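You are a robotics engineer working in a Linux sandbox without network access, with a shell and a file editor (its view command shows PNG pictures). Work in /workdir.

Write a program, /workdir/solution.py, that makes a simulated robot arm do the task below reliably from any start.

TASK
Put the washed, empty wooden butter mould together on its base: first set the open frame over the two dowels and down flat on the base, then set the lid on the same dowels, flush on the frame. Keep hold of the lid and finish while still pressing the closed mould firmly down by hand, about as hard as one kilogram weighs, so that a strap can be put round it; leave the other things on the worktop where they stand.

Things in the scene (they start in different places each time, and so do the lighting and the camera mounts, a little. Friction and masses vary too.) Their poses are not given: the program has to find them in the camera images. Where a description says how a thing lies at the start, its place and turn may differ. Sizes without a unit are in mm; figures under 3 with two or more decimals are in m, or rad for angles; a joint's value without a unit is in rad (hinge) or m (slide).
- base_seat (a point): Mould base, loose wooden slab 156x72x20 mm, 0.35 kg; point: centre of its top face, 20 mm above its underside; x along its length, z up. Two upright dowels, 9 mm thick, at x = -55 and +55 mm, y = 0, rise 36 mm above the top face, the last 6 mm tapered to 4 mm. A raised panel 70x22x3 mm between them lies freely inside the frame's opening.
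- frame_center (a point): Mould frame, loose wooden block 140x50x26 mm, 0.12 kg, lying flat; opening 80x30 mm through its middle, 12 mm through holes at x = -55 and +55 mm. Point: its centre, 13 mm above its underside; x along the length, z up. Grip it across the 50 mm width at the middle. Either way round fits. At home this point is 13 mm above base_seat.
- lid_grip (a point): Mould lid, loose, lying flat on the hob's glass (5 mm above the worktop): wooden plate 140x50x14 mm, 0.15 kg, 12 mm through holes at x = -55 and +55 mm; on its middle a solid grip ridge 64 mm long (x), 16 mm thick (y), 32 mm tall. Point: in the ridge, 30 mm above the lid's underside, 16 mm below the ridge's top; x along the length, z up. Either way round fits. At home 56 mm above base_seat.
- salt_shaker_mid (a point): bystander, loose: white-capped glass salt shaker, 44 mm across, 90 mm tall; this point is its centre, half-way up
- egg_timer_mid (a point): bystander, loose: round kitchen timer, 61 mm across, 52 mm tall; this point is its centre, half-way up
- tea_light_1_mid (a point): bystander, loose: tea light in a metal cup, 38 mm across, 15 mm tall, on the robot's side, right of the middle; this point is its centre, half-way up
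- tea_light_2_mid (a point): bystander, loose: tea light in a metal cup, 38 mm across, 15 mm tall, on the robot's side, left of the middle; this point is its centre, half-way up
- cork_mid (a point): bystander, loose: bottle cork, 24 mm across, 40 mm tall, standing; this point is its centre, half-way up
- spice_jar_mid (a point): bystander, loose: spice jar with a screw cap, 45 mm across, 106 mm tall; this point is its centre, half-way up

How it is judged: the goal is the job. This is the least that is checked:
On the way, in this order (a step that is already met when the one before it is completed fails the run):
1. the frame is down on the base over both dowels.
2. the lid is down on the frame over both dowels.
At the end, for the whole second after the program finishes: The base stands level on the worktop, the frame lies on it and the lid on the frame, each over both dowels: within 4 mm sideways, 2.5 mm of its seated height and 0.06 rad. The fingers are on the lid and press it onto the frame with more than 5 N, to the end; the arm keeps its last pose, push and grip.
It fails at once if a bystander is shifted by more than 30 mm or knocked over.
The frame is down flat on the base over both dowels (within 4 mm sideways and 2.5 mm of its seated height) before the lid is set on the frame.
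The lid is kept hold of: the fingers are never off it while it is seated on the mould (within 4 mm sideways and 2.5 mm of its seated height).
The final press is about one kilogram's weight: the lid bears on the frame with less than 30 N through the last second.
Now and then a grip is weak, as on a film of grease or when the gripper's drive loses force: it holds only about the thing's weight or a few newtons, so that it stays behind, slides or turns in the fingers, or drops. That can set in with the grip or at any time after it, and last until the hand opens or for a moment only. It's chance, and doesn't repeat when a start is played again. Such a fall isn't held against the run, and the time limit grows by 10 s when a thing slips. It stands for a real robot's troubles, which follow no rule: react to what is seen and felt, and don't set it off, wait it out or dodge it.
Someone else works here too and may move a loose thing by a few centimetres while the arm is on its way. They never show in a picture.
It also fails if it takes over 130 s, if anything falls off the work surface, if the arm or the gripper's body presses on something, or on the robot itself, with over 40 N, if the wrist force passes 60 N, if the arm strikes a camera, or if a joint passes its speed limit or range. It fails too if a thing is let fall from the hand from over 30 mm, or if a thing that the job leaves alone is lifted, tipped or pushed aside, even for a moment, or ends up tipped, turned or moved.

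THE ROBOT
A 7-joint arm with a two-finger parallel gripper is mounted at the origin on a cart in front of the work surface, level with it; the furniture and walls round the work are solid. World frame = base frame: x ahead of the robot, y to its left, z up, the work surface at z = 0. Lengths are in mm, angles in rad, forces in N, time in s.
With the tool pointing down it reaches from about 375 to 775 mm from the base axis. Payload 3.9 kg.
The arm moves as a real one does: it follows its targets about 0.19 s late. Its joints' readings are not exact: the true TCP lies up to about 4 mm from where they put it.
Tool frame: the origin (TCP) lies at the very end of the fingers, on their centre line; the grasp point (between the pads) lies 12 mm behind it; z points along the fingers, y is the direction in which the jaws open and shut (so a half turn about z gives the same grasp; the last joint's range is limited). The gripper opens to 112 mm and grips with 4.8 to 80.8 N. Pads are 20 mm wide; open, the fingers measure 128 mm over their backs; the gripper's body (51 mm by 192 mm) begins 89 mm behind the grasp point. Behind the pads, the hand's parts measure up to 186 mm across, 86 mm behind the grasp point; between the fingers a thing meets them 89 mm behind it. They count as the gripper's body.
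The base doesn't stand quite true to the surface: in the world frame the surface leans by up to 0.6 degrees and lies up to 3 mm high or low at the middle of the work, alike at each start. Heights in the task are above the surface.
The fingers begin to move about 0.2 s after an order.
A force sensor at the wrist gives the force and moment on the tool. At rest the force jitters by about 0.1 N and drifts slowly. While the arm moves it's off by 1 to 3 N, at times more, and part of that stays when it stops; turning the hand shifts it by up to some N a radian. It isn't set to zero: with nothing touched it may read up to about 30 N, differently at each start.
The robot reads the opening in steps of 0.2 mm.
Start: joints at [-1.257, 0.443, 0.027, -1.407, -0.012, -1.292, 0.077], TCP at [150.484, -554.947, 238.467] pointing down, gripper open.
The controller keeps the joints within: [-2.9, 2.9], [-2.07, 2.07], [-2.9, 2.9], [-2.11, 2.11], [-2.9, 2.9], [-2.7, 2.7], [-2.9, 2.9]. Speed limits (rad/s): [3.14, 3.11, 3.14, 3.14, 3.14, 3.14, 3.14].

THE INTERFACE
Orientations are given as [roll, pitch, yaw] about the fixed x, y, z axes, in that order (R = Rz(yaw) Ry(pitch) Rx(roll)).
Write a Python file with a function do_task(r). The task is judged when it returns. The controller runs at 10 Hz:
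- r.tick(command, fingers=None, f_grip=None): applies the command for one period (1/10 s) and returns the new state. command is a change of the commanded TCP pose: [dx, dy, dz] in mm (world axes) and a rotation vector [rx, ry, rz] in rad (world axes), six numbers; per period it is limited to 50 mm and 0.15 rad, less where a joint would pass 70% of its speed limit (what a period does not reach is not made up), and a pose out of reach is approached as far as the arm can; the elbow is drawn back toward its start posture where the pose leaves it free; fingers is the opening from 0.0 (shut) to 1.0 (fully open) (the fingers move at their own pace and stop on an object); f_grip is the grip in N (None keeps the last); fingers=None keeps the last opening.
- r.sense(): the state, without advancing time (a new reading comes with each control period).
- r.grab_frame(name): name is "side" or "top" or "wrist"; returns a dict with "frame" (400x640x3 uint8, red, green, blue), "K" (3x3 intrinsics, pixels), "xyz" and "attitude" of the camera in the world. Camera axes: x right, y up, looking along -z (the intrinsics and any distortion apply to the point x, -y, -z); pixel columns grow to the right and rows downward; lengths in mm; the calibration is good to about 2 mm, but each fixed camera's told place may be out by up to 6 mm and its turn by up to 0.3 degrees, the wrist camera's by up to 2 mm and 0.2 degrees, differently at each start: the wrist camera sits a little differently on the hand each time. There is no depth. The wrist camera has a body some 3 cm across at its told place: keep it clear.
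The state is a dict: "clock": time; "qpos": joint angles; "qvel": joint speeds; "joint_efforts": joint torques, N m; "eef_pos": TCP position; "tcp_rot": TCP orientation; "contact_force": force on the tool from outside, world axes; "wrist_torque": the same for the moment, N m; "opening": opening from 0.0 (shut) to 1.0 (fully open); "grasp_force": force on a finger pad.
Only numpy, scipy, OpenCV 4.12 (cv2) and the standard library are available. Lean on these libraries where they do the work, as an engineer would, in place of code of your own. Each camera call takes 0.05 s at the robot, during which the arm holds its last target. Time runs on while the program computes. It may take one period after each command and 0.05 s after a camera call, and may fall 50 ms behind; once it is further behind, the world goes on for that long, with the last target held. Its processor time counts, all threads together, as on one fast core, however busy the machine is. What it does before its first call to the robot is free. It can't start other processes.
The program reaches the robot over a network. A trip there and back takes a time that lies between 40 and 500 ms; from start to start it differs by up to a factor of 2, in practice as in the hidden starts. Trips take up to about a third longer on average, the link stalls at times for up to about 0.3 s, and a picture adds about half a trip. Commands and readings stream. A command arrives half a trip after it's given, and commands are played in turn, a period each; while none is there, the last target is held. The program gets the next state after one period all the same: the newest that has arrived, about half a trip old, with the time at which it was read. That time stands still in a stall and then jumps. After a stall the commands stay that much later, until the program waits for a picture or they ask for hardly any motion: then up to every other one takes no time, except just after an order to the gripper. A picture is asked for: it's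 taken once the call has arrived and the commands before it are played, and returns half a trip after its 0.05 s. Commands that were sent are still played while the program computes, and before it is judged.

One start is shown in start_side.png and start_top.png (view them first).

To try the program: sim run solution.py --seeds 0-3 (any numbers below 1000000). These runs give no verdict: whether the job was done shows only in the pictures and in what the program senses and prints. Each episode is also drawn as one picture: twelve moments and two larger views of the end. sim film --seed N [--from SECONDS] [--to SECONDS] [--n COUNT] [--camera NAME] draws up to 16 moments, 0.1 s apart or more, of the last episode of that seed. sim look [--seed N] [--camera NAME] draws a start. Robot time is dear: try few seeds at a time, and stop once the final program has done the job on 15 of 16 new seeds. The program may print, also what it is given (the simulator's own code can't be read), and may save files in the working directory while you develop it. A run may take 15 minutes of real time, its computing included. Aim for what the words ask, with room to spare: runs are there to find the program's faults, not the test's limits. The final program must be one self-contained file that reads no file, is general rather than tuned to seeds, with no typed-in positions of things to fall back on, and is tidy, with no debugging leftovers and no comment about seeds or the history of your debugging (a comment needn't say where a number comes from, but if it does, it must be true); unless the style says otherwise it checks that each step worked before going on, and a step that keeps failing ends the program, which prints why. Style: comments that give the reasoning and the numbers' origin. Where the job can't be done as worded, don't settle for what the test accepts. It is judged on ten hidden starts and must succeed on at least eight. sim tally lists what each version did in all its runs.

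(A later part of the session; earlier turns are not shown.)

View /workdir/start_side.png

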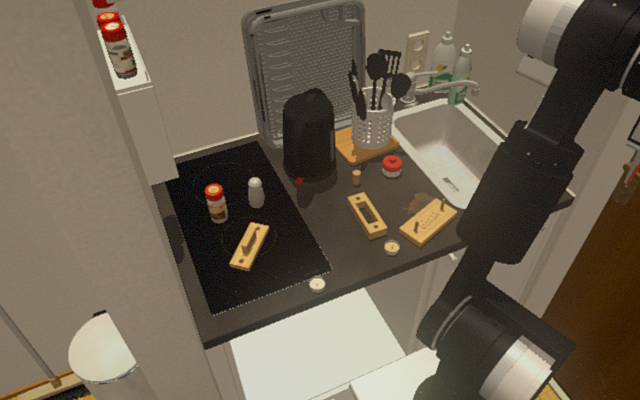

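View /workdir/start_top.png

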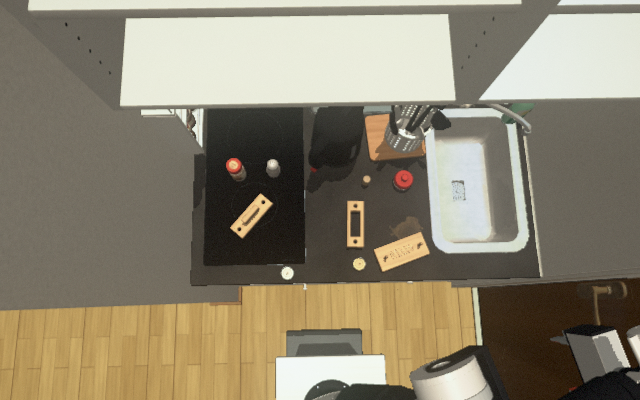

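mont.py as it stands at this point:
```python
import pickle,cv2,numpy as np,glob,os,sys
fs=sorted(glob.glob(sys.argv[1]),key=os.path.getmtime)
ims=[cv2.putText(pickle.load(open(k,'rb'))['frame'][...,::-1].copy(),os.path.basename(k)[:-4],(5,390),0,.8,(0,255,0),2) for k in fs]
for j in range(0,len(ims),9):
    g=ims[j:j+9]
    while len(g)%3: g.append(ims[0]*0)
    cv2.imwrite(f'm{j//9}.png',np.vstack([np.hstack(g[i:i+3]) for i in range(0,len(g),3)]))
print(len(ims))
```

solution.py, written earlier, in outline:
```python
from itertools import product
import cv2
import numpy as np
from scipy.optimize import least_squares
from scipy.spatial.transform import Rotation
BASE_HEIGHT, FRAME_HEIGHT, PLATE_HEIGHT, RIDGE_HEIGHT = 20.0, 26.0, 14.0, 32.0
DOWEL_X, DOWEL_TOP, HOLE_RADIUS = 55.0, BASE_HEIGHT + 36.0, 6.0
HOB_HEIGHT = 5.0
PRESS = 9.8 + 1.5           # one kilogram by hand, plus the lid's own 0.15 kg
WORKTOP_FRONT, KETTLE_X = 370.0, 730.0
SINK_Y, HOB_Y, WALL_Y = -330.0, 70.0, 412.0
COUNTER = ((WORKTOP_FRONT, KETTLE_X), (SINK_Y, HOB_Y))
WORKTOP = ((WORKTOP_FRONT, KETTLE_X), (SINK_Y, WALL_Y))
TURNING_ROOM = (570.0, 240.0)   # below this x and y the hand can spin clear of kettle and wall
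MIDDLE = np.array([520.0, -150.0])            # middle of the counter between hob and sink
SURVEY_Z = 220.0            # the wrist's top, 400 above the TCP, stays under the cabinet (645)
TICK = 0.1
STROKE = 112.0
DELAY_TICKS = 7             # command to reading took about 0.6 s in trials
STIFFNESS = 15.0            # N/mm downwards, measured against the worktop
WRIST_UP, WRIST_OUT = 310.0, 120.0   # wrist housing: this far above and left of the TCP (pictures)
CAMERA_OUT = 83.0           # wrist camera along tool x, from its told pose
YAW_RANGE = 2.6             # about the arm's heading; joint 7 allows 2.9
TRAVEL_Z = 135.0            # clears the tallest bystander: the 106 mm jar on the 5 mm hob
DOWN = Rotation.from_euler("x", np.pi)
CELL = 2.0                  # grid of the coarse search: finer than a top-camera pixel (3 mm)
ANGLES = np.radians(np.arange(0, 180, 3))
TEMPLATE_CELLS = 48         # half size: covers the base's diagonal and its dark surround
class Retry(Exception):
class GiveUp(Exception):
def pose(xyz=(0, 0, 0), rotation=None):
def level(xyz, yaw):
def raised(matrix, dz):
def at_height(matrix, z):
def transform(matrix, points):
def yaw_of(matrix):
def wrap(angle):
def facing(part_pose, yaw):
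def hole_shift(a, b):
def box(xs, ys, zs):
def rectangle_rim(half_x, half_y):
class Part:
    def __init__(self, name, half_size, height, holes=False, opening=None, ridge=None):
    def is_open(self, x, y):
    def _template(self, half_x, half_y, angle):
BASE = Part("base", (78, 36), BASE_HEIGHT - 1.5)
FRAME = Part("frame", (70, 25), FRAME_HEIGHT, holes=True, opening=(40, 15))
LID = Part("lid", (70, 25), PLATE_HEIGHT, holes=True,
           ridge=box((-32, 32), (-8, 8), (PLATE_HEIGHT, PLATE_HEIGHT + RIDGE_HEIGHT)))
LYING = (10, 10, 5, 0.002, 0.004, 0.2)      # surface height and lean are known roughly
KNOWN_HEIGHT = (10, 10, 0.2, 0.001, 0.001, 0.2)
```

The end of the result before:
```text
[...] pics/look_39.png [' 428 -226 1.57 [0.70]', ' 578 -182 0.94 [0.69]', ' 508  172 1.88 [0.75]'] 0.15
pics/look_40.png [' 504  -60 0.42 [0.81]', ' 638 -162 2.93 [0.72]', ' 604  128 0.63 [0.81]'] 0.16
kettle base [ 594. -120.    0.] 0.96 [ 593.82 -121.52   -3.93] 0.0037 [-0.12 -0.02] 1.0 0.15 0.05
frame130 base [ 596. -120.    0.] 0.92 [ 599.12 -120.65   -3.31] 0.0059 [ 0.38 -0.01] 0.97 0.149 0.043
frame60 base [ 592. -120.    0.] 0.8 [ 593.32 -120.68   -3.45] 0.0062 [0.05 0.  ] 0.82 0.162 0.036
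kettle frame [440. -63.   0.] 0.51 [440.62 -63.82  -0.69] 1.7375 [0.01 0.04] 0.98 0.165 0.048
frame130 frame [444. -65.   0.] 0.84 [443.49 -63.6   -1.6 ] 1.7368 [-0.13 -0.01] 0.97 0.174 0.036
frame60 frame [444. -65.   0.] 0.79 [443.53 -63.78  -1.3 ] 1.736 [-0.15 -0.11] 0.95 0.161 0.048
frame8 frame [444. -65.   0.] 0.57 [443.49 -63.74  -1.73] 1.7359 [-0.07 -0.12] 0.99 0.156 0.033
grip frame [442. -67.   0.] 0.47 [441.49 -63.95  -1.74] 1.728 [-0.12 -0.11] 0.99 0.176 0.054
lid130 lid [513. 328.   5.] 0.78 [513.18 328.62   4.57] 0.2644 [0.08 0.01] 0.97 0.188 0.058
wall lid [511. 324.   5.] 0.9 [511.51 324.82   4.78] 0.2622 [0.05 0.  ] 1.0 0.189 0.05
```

```bash
cd /workdir; cat > dev.sh <<'E'
cat solution.py hook.py > dev.py; sim run dev.py --seeds $1
E
bash dev.sh 0-1
```

```text
seed 0: ran (96.95 s, 0.14 s of it while the program computed)
  peaks (forces smoothed over 0.04 s; joint_speed as a share of its limit): {'wrist_N': 28.93, 'joint_speed': 0.19}
  printed:
    ID 4bae
       top base [ 448. -220.    0.] 1.52 0.78
       top frame [ 590. -100.    0.] 2.09 0.72
       top lid [648. 184.   5.] 2.51 0.76
       locate frame [588.01 -95.27   1.22] -1.0447 0.84 0.99
       locate frame [587.99 -95.41   0.69] -1.0446 0.71 0.96
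       grip frame [-0.44 -0.18  8.61] [ 0.0013  0.0015 -0.0003] 0.98
       grip frame [ 0.1  -1.93  5.94] [ 0.0033  0.004  -0.0009] 0.92
      14.9 s  the frame slipped in the fingers
       locate frame [588.22 -95.05   0.96] -1.0445 0.85 0.99
       locate frame [588.15 -95.27   0.72] -1.0442 0.71 0.95
       grip frame [-0.67 -0.03  8.84] [0.0013 0.001  0.    ] 0.98
       grip frame [-0.19 -1.38  6.59] [ 0.0031  0.0057 -0.0007] 0.92
       locate base [ 448.51 -218.22   -4.21] -1.6343 0.57 1.0
       base [ 449.17 -217.56   -4.18] -1.6301 1.0
       grip frame [1.22 0.2  7.73] [0.0032 0.0058 0.0002] 0.56
       drift [-0.13  0.36 -0.82] [-0.51  0.16 -1.67]
       contact False True 4.2 38.24
      39.5 s  the frame caught 4 mm above its seat
       locate frame [588.09 -94.62   1.43] -1.0434 0.85 0.98
       locate frame [588.05 -94.83   0.62] -1.0431 0.71 0.96
       grip frame [-0.6  -0.09  8.71] [ 0.0014  0.0035 -0.0002] 0.97
       grip frame [-0.16 -0.95  6.65] [ 0.0029  0.0049 -0.0006] 0.91
       locate base [ 447.22 -215.53   -4.54] -1.6315 0.57 1.0
       base [ 448.06 -214.94   -4.51] -1.6278 1.0
       grip frame [1.08 0.11 7.61] [0.0031 0.0032 0.0005] 0.58
       drift [-0.07  0.28 -0.71] [-0.48  0.27 -1.75]
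       contact False True 4.47 63.07
      64.4 s  the frame caught 4 mm above its seat
       locate frame [588.07 -94.38   1.61] -1.042 0.85 0.97
       locate frame [588.02 -94.56   0.68] -1.0417 0.7 0.96
       grip frame [-0.58 -0.06  8.71] [ 0.0013  0.0031 -0.0001] 0.98
       grip frame [-0.19 -0.89  6.88] [ 0.0029  0.0036 -0.0008] 0.92
       locate base [ 446.08 -213.5    -4.47] -1.629 0.57 1.0
       base [ 446.96 -212.75   -4.45] -1.627 1.0
       grip frame [0.85 0.03 7.66] [0.0031 0.0016 0.0004] 0.59
       drift [-0.12  0.26 -0.7 ] [-0.46  0.35 -1.79]
       contact False True 4.42 88.07
      89.4 s  the frame caught 4 mm above its seat
    Stopped: the frame could not be put in place in four tries
seed 1: ran (86.89 s, 0.14 s of it while the program computed)
  peaks (forces smoothed over 0.04 s; joint_speed as a share of its limit): {'wrist_N': 29.24, 'joint_speed': 0.32}
  printed:
    ID f591
       top base [584. -76.   0.] 0.68 0.83
       top frame [ 464. -178.    0.] 2.36 0.73
       top lid [612. 256.   5.] 1.57 0.78
       locate frame [ 4.7220e+02 -1.8363e+02 -2.0000e-01] -0.7728 0.8 0.94
       locate frame [ 4.7240e+02 -1.8396e+02  1.0000e-02] -0.7735 0.66 0.96
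       grip frame [-0.47 -2.1   8.11] [0.001  0.0012 0.0007] 0.99
       grip frame [-0.94 -2.4   7.28] [0.0018 0.001  0.0008] 0.97
       locate base [591.5  -75.42  -4.49] 0.7068 0.52 0.65
       base [592.71 -76.84  -4.49] 0.7033 0.56
       grip frame [ 0.82 -0.87  4.99] [ 0.0023 -0.0081 -0.0003] 0.87
      17.2 s  the frame slipped in the fingers
       locate frame [ 4.7335e+02 -1.8228e+02 -1.3000e-01] -0.7723 0.8 0.91
       locate frame [ 4.7366e+02 -1.8267e+02  1.0000e-02] -0.7727 0.67 0.94
       grip frame [-0.72 -2.09  8.54] [0.001  0.0007 0.0007] 0.99
       grip frame [-0.74 -2.38  7.67] [0.0019 0.0016 0.0009] 0.99
       locate base [586.31 -80.39  -3.72] 0.7075 0.52 0.99
       base [588.46 -80.35  -3.68] 0.7067 1.0
       grip frame [ 0.67 -1.15  5.79] [ 0.0024 -0.0048 -0.0001] 0.9
       drift [ 0.96  0.28 -0.16] [ 0.7   0.3  -0.92]
       contact False True 6.37 41.92
      43.2 s  the frame caught 6 mm above its seat
       locate frame [ 4.7461e+02 -1.8113e+02  4.0000e-02] -0.7715 0.8 0.9
       locate frame [ 4.7484e+02 -1.8136e+02 -3.0000e-02] -0.7717 0.67 0.95
       grip frame [-0.78 -2.18 22.43] [0.0015 0.0047 0.0009] 0.85
      56.3 s  the frame did not come up with the hand
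       locate frame [ 4.7744e+02 -1.8070e+02 -2.1000e-01] -0.7706 0.81 0.93
       locate frame [ 4.7774e+02 -1.8106e+02  7.0000e-02] -0.7699 0.66 0.95
       grip frame [-0.8  -2.24  8.75] [0.001  0.0007 0.0014] 0.99
       grip frame [-0.87 -2.4   7.66] [ 0.002 -0.     0.001] 0.99
       locate base [583.47 -80.52  -3.35] 0.7083 0.53 1.0
       base [585.36 -80.51  -3.32] 0.7067 1.0
       grip frame [ 0.5  -1.13  5.84] [ 0.0025 -0.0059  0.0001] 0.91
       drift [ 1.02  0.29 -0.14] [ 0.75  0.29 -0.86]
       contact False True 6.13 77.42
      78.7 s  the frame caught 6 mm above its seat
    Stopped: the frame could not be put in place in four tries
seed 0 drawn, picture: /workdir/pics/film_6_0.png
seed 1 drawn, picture: /workdir/pics/film_6_1.png
2 run
```

```bash
cd /workdir; cat > t2.py <<'E'
from solution import *
import pickle,glob,sys
np.set_printoptions(precision=2,suppress=True,linewidth=200)
for fn in sorted(glob.glob('data/v_4bae_*'))[1:11]+sorted(glob.glob('data/v_f591_*'))[1:11]:
    f=pickle.load(open(fn,'rb'));s=f['s'];H=pose(s['eef_pos'],Rotation.from_euler('xyz',s['tcp_rot']));C=pose(f['xyz'],Rotation.from_euler('xyz',f['attitude']))
    M=np.linalg.inv(H)@C;print(fn,M[:3,3],Rotation.from_matrix(M[:3,:3]).as_euler('xyz')*57.3,s['eef_pos'])
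l=pickle.load(open('data/log_4bae.pkl','rb'));P=np.array([150.484,-554.947,238.467])
for c,k,s in l:
    P=P+c[:3]
    if 26<s['clock']<39.5:print(round(s['clock'],2),P,s['eef_pos']-P,s['contact_force'],s['tcp_rot'][2].round(4))
E
python3 t2.py; python3 mont.py 'data/v_f591_0[1-9]*'
```

View /workdir/m0.png

```text
data/v_4bae_01.pkl [  83.14   11.21 -190.13] [164.55   0.01  89.92] [ 590.09 -100.51  135.7 ]
data/v_4bae_02.pkl [  83.35   11.14 -190.63] [164.5   -0.08  90.01] [587.77 -95.59  39.84]
data/v_4bae_03.pkl [  83.02   11.41 -189.18] [164.44  -0.    89.96] [587.95 -95.75  23.17]
data/v_4bae_04.pkl [  83.34   10.48 -191.59] [164.49  -0.21  89.99] [ 527.58 -225.     76.28]
data/v_4bae_05.pkl [  83.39   11.63 -189.44] [164.49   0.04  89.97] [588.06 -95.12 135.54]
data/v_4bae_06.pkl [  83.32   11.33 -190.45] [164.46  -0.07  89.96] [588.39 -95.33  39.79]
data/v_4bae_07.pkl [  82.95   11.38 -189.21] [164.45   0.02  89.91] [588.05 -95.7   23.23]
data/v_4bae_08.pkl [  83.29   10.86 -191.18] [164.49  -0.16  89.98] [ 527.55 -225.13   76.2 ]
data/v_4bae_09.pkl [  84.3    11.82 -190.67] [164.6   -0.02  89.96] [ 447.54 -218.66   67.1 ]
data/v_4bae_10.pkl [  83.12   11.42 -189.41] [164.46   0.01  89.96] [588.16 -95.66 135.48]
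data/v_f591_01.pkl [  83.19   11.37 -190.1 ] [164.54   0.06  89.89] [ 464.02 -178.58  135.65]
data/v_f591_02.pkl [  83.85   11.06 -190.92] [164.57  -0.02  89.89] [ 471.31 -183.84   38.24]
data/v_f591_03.pkl [  83.01   11.34 -189.36] [164.44  -0.02  89.95] [ 472.35 -184.28   22.52]
data/v_f591_04.pkl [  82.86   11.24 -190.03] [164.41  -0.04  89.94] [ 635.49 -139.91   76.82]
data/v_f591_05.pkl [  83.37   12.04 -191.8 ] [164.6    0.11  90.02] [592.93 -76.97  67.01]
data/v_f591_06.pkl [  83.06   12.28 -189.29] [164.42   0.03  90.05] [ 472.92 -183.38  135.68]
data/v_f591_07.pkl [  83.31   11.38 -190.68] [164.52  -0.01  89.96] [ 473.53 -182.61   38.77]
data/v_f591_08.pkl [  82.78   11.36 -189.11] [164.41  -0.03  89.95] [ 473.42 -183.17   22.52]
data/v_f591_09.pkl [  82.91   11.24 -190.02] [164.41  -0.05  89.95] [ 645.25 -137.77   72.76]
data/v_f591_10.pkl [  83.32   11.88 -190.92] [164.54   0.05  90.01] [588.07 -82.11  68.77]
26.04 [588.18 -95.63  21.15] [  0.03  -0.1  -12.56] [ 3.11  6.76 -5.43] -1.0442
26.14 [588.18 -95.63  23.35] [  0.04  -0.11 -14.73] [ 3.46  6.77 -5.35] -1.0442
26.24 [588.18 -95.63  23.35] [  0.04  -0.08 -14.73] [ 2.94  6.81 -5.57] -1.0444
26.33 [588.18 -95.63  23.35] [  0.04  -0.1  -14.73] [ 3.73  6.62 -6.62] -1.0443
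26.43 [588.18 -95.63  23.35] [  0.01  -0.1  -14.74] [ 3.88  6.41 -7.34] -1.0441
26.53 [588.18 -95.63  23.35] [ -1.35   0.14 -14.67] [  4.18   6.87 -11.36] -1.0442
27.47 [588.18 -95.63  23.35] [-0.09 -0.09 -0.04] [  2.89   6.99 -12.95] -1.0448
27.57 [588.18 -95.63  27.19] [-0.08 -0.08 -3.87] [  2.95   6.85 -12.88] -1.0448
27.67 [588.18 -95.63  37.67] [ -0.06  -0.1  -14.35] [  2.78   6.95 -13.01] -1.0448
27.77 [588.18 -95.63  51.99] [ -0.07  -0.09 -28.65] [  2.85   6.93 -13.06] -1.0448
27.87 [588.18 -95.63  66.31] [ -0.06  -0.06 -42.97] [  2.82   6.83 -12.97] -1.0448
27.97 [588.18 -95.63  76.79] [ -0.02  -0.08 -53.46] [  2.74   6.86 -13.15] -1.0448
28.07 [588.18 -95.63  80.63] [ -0.17  -0.07 -57.2 ] [  2.97   6.87 -13.42] -1.0448
28.17 [585.52 -95.63  80.63] [  2.2   -0.04 -55.04] [  3.21   7.4  -13.72] -1.0448
28.27 [579.11 -95.63  80.63] [  8.53  -0.12 -48.43] [  1.81   6.92 -14.01] -1.0444
28.37 [572.69 -95.63  80.63] [ 15.35  -0.31 -37.33] [  2.43   7.26 -12.75] -1.0442
28.47 [570.03 -95.63  80.63] [ 18.4   -0.19 -24.41] [  2.24   6.29 -13.17] -1.0448
28.57 [569.   -98.81  80.63] [ 19.77   2.79 -11.51] [  3.62   6.69 -12.7 ] -1.0448
28.67 [ 566.   -108.01   80.63] [22.74 11.96 -4.42] [  3.31   6.83 -12.03] -1.0446
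28.77 [ 561.34 -122.34   80.63] [26.94 26.37 -0.5 ] [  2.04   6.97 -12.9 ] -1.0441
28.87 [ 555.46 -140.4    80.63] [29.84 45.27  0.92] [  2.9    6.66 -12.58] -1.0433
28.98 [ 548.95 -160.42   80.63] [28.33 65.85  0.41] [  3.13   7.56 -12.79] -1.0429
29.07 [ 542.43 -180.45   80.63] [30.79 85.27  0.5 ] [  2.83   6.79 -12.52] -1.0444
29.18 [ 536.55 -198.51   80.63] [ 34.1  102.02   0.49] [  3.03   6.56 -12.92] -1.0501
29.27 [ 531.89 -212.84   80.63] [ 36.7  112.95   0.22] [  2.93   7.97 -12.73] -1.0741
29.37 [ 528.9  -222.04   80.63] [ 36.48 112.72   0.12] [  3.12   7.07 -12.4 ] -1.1174
29.47 [ 527.86 -225.21   80.63] [32.57 99.53  0.63] [  3.15   7.67 -12.83] -1.1854
29.57 [ 527.86 -225.21   80.63] [26.12 79.22  1.72] [  2.57   7.1  -13.54] -1.2724
29.67 [ 527.86 -225.21   79.05] [19.71 61.6   4.27] [  3.47   6.94 -14.08] -1.3507
29.77 [ 527.86 -225.21   77.48] [12.11 41.41  6.42] [  2.65   7.99 -12.16] -1.4406
29.88 [ 527.86 -225.21   77.48] [ 7.22 24.81  6.57] [  4.19   6.72 -13.72] -1.5127
29.98 [ 527.86 -225.21   77.48] [ 4.09 11.96  6.32] [  4.63   6.96 -13.48] -1.5675
30.07 [ 527.86 -225.21   77.48] [1.86 4.62 5.25] [  4.15   5.77 -12.68] -1.6
30.15 [ 527.86 -225.21   77.48] [0.77 1.99 4.39] [  3.75   6.26 -12.46] -1.6129
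31.16 [ 527.86 -225.21   77.48] [-0.45  0.06 -1.38] [  4.25   6.57 -12.65] -1.6234
31.26 [ 524.79 -224.96   77.23] [ 2.62 -0.11 -1.19] [  4.24   6.46 -12.71] -1.6233
31.36 [ 516.05 -224.25   76.53] [11.36 -0.84 -0.48] [  4.35   6.42 -12.54] -1.6232
31.46 [ 502.96 -223.19   75.48] [24.43 -1.89  0.54] [  4.25   6.43 -12.67] -1.6232
31.56 [ 487.52 -221.94   74.25] [39.85 -3.11  1.75] [  4.34   6.41 -12.58] -1.6232
31.66 [ 472.08 -220.68   73.01] [55.42 -4.39  3.45] [  4.36   6.49 -12.73] -1.6232
31.76 [ 458.99 -219.62   71.97] [68.52 -5.55  5.07] [  4.38   6.62 -12.56] -1.6231
31.86 [ 450.24 -218.91   71.27] [75.76 -6.1   5.74] [  4.84   6.7  -12.56] -1.6232
31.96 [ 447.17 -218.66   71.02] [73.64 -5.76  5.45] [  4.44   6.67 -13.03] -1.6251
32.06 [ 447.17 -218.66   68.52] [64.65 -3.83  7.02] [  4.44   7.11 -12.36] -1.6246
32.16 [ 447.17 -218.66   66.02] [52.86 -1.24  8.44] [  4.48   7.09 -12.15] -1.6224
32.26 [ 447.17 -218.66   66.02] [38.53 -0.39  7.58] [  4.75   6.81 -13.64] -1.6231
32.36 [ 447.17 -218.66   66.02] [24.46  0.18  6.78] [  3.8    6.42 -13.33] -1.6245
32.46 [ 447.17 -218.66   66.02] [13.07  0.78  6.13] [  3.19   7.06 -12.17] -1.6255
32.57 [ 447.17 -218.66   66.02] [5.32 0.38 5.64] [  3.67   6.21 -12.35] -1.6278
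33.43 [ 447.17 -218.66   66.02] [0.48 0.21 1.04] [  4.6    6.71 -12.5 ] -1.6357
33.53 [ 447.17 -218.66   66.02] [0.46 0.   1.05] [  4.26   6.55 -12.74] -1.6346
33.62 [ 447.17 -218.66   66.02] [0.27 0.01 0.63] [  4.24   7.06 -12.93] -1.6343
33.73 [ 447.17 -218.66   66.02] [0.1  0.01 0.19] [  4.22   6.76 -12.91] -1.634
33.83 [ 448.27 -217.49   64.69] [-1.06 -1.12  1.36] [  4.49   6.61 -12.89] -1.6338
33.93 [ 449.37 -216.32   63.36] [-2.15 -2.32  2.68] [  4.11   6.57 -12.82] -1.6338
34.04 [ 449.37 -216.32   62.86] [-2.12 -2.36  3.13] [  4.43   6.48 -12.67] -1.6338
34.13 [ 449.37 -216.32   62.36] [-2.08 -2.35  3.55] [  4.69   6.22 -12.62] -1.6336
34.23 [ 449.37 -216.32   61.86] [-2.55 -2.21  3.73] [  4.31   6.51 -12.93] -1.6337
34.33 [ 449.37 -216.32   61.36] [-2.54 -2.13  4.11] [  4.02   6.68 -12.95] -1.6336
34.43 [ 449.37 -216.32   60.86] [-1.65 -1.92  4.49] [  4.19   6.42 -12.78] -1.6332
34.54 [ 449.37 -216.32   60.36] [-0.72 -1.41  4.35] [  4.01   6.95 -12.3 ] -1.6327
34.64 [ 449.37 -216.32   59.86] [-0.18 -1.02  3.91] [  4.67   6.44 -12.42] -1.6321
34.73 [ 449.37 -216.32   59.36] [-0.33 -0.52  3.53] [  4.27   6.48 -12.52] -1.6314
34.83 [ 449.37 -216.32   58.86] [-0.18 -0.15  3.43] [  4.4    6.69 -12.36] -1.6307
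34.93 [ 449.37 -216.32   58.36] [0.05 0.19 3.41] [  4.39   6.62 -12.92] -1.63
35.04 [ 449.37 -216.32   57.86] [0.26 0.58 3.36] [  4.4    6.72 -12.9 ] -1.629
35.13 [ 449.37 -216.32   57.36] [0.3  0.63 3.38] [  4.66   6.41 -12.93] -1.6289
35.23 [ 449.37 -216.32   56.86] [0.16 0.33 3.41] [  4.39   6.52 -12.78] -1.6296
35.34 [ 449.37 -216.32   56.36] [0.05 0.13 3.35] [  4.25   6.41 -12.52] -1.63
35.44 [ 449.37 -216.32   55.86] [0.01 0.04 3.35] [  4.02   6.06 -12.9 ] -1.6302
35.53 [ 449.37 -216.32   55.36] [-0.02 -0.03  3.41] [  4.06   5.78 -12.57] -1.6303
35.63 [ 449.37 -216.32   54.86] [-0.06 -0.16  3.44] [  4.     5.67 -12.42] -1.6304
35.74 [ 449.37 -216.32   54.36] [-0.1  -0.21  3.37] [  3.74   5.55 -12.86] -1.6304
35.84 [ 449.37 -216.32   52.86] [-0.08 -0.16  4.35] [  3.63   5.77 -12.41] -1.6305
35.93 [ 449.37 -216.32   51.36] [-0.06 -0.07  5.38] [  3.47   5.65 -12.43] -1.6304
36.03 [ 449.37 -216.32   49.86] [-0.03 -0.04  6.37] [  3.7    5.72 -12.15] -1.6304
36.13 [ 449.37 -216.32   48.36] [-0.04 -0.04  7.4 ] [  3.69   5.64 -12.24] -1.6305
36.23 [ 449.37 -216.32   46.86] [-0.01 -0.03  8.41] [  3.87   5.83 -12.58] -1.6304
36.33 [ 449.37 -216.32   45.36] [-0.01 -0.    9.35] [  3.86   5.85 -12.37] -1.6303
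36.43 [ 449.37 -216.32   43.86] [-0.   0.   9.9] [  3.69   5.84 -12.65] -1.6304
36.53 [ 449.37 -216.32   42.36] [ 0.03 -0.01 10.11] [  4.44   5.74 -12.64] -1.6304
36.64 [ 449.37 -216.32   40.86] [-0.    0.01  9.98] [  3.82   5.73 -12.87] -1.6303
36.74 [ 449.37 -216.32   39.36] [-0.03 -0.   10.  ] [  3.56   6.01 -12.81] -1.6304
36.84 [ 449.37 -216.32   37.86] [-0.01  0.01 10.02] [  3.9    5.58 -12.3 ] -1.6304
36.93 [ 449.37 -216.32   36.36] [-0.02 -0.01 10.13] [  4.13   6.46 -12.8 ] -1.6303
37.03 [ 449.37 -216.32   34.86] [ 0.03 -0.03 10.17] [  4.21   5.48 -13.  ] -1.6304
37.13 [ 449.37 -216.32   33.36] [ 0.02 -0.   10.17] [  3.92   5.53 -12.61] -1.6303
37.24 [ 449.37 -216.32   31.86] [ 0.04 -0.01 10.05] [  3.64   5.39 -12.46] -1.6303
37.34 [ 449.37 -216.32   30.36] [ 0.02 -0.01 10.05] [  4.11   5.68 -12.3 ] -1.6303
37.44 [ 449.37 -216.32   28.86] [ 0.02 -0.01 10.07] [  4.07   5.47 -12.66] -1.6303
37.53 [ 449.37 -216.32   27.36] [ 0.05 -0.01 10.18] [  4.04   5.44 -12.69] -1.6304
37.64 [ 449.37 -216.32   25.86] [ 0.   -0.03 10.04] [  3.83   5.46 -12.7 ] -1.6304
37.73 [ 449.37 -216.32   25.71] [ 0.02 -0.01  8.82] [  3.93   5.56 -12.25] -1.6303
37.84 [ 449.37 -216.32   25.56] [ 0.03 -0.    7.35] [  3.92   5.74 -12.29] -1.6303
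37.93 [ 449.37 -216.32   25.41] [ 0.01 -0.03  6.12] [  3.74   5.69 -12.38] -1.6303
38.03 [ 449.37 -216.32   25.26] [0.02 0.   4.77] [  3.67   6.09 -12.6 ] -1.6302
38.14 [ 449.37 -216.32   25.11] [ 0.01 -0.01  3.3 ] [  3.78   5.78 -12.26] -1.6303
38.24 [ 449.37 -216.32   24.96] [ 0.03 -0.09  2.78] [1.86 8.01 5.66] -1.6304
38.33 [ 449.37 -216.32   25.63] [ 0.1  -0.14  2.09] [1.02 9.   6.55] -1.6303
38.43 [ 449.37 -216.32   27.62] [ 0.31 -0.28  0.11] [0.92 8.66 6.18] -1.6305
38.54 [ 449.37 -216.32   30.79] [ 0.48 -0.43 -3.15] [ 1.17  9.59 12.  ] -1.6309
38.63 [ 449.37 -216.32   34.98] [ 0.47 -0.43 -7.35] [ 0.71  9.57 13.71] -1.6308
38.73 [ 449.37 -216.32   39.93] [  0.47  -0.42 -12.32] [-0.21  9.59 13.95] -1.6306
38.84 [ 449.37 -216.32   45.36] [  0.46  -0.43 -17.77] [-0.35  9.79 14.98] -1.6306
38.92 [ 449.37 -216.32   50.96] [  0.46  -0.44 -23.36] [-0.54 10.02 15.63] -1.6308
39.03 [ 449.37 -216.32   56.39] [  0.46  -0.45 -28.8 ] [-0.5  10.55 15.59] -1.6308
39.13 [ 449.37 -216.32   61.34] [  0.46  -0.44 -33.72] [ 3.32  9.37 11.11] -1.6308
39.24 [ 449.37 -216.32   65.53] [ -0.89   0.16 -37.53] [  4.24   5.98 -13.4 ] -1.6305
39.33 [ 449.37 -216.32   68.7 ] [ -3.31   1.17 -37.99] [  4.32   7.04 -13.27] -1.6307
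39.43 [ 449.37 -216.32   70.69] [ -3.21   1.32 -33.68] [  3.74   6.37 -12.55] -1.6306
9
```

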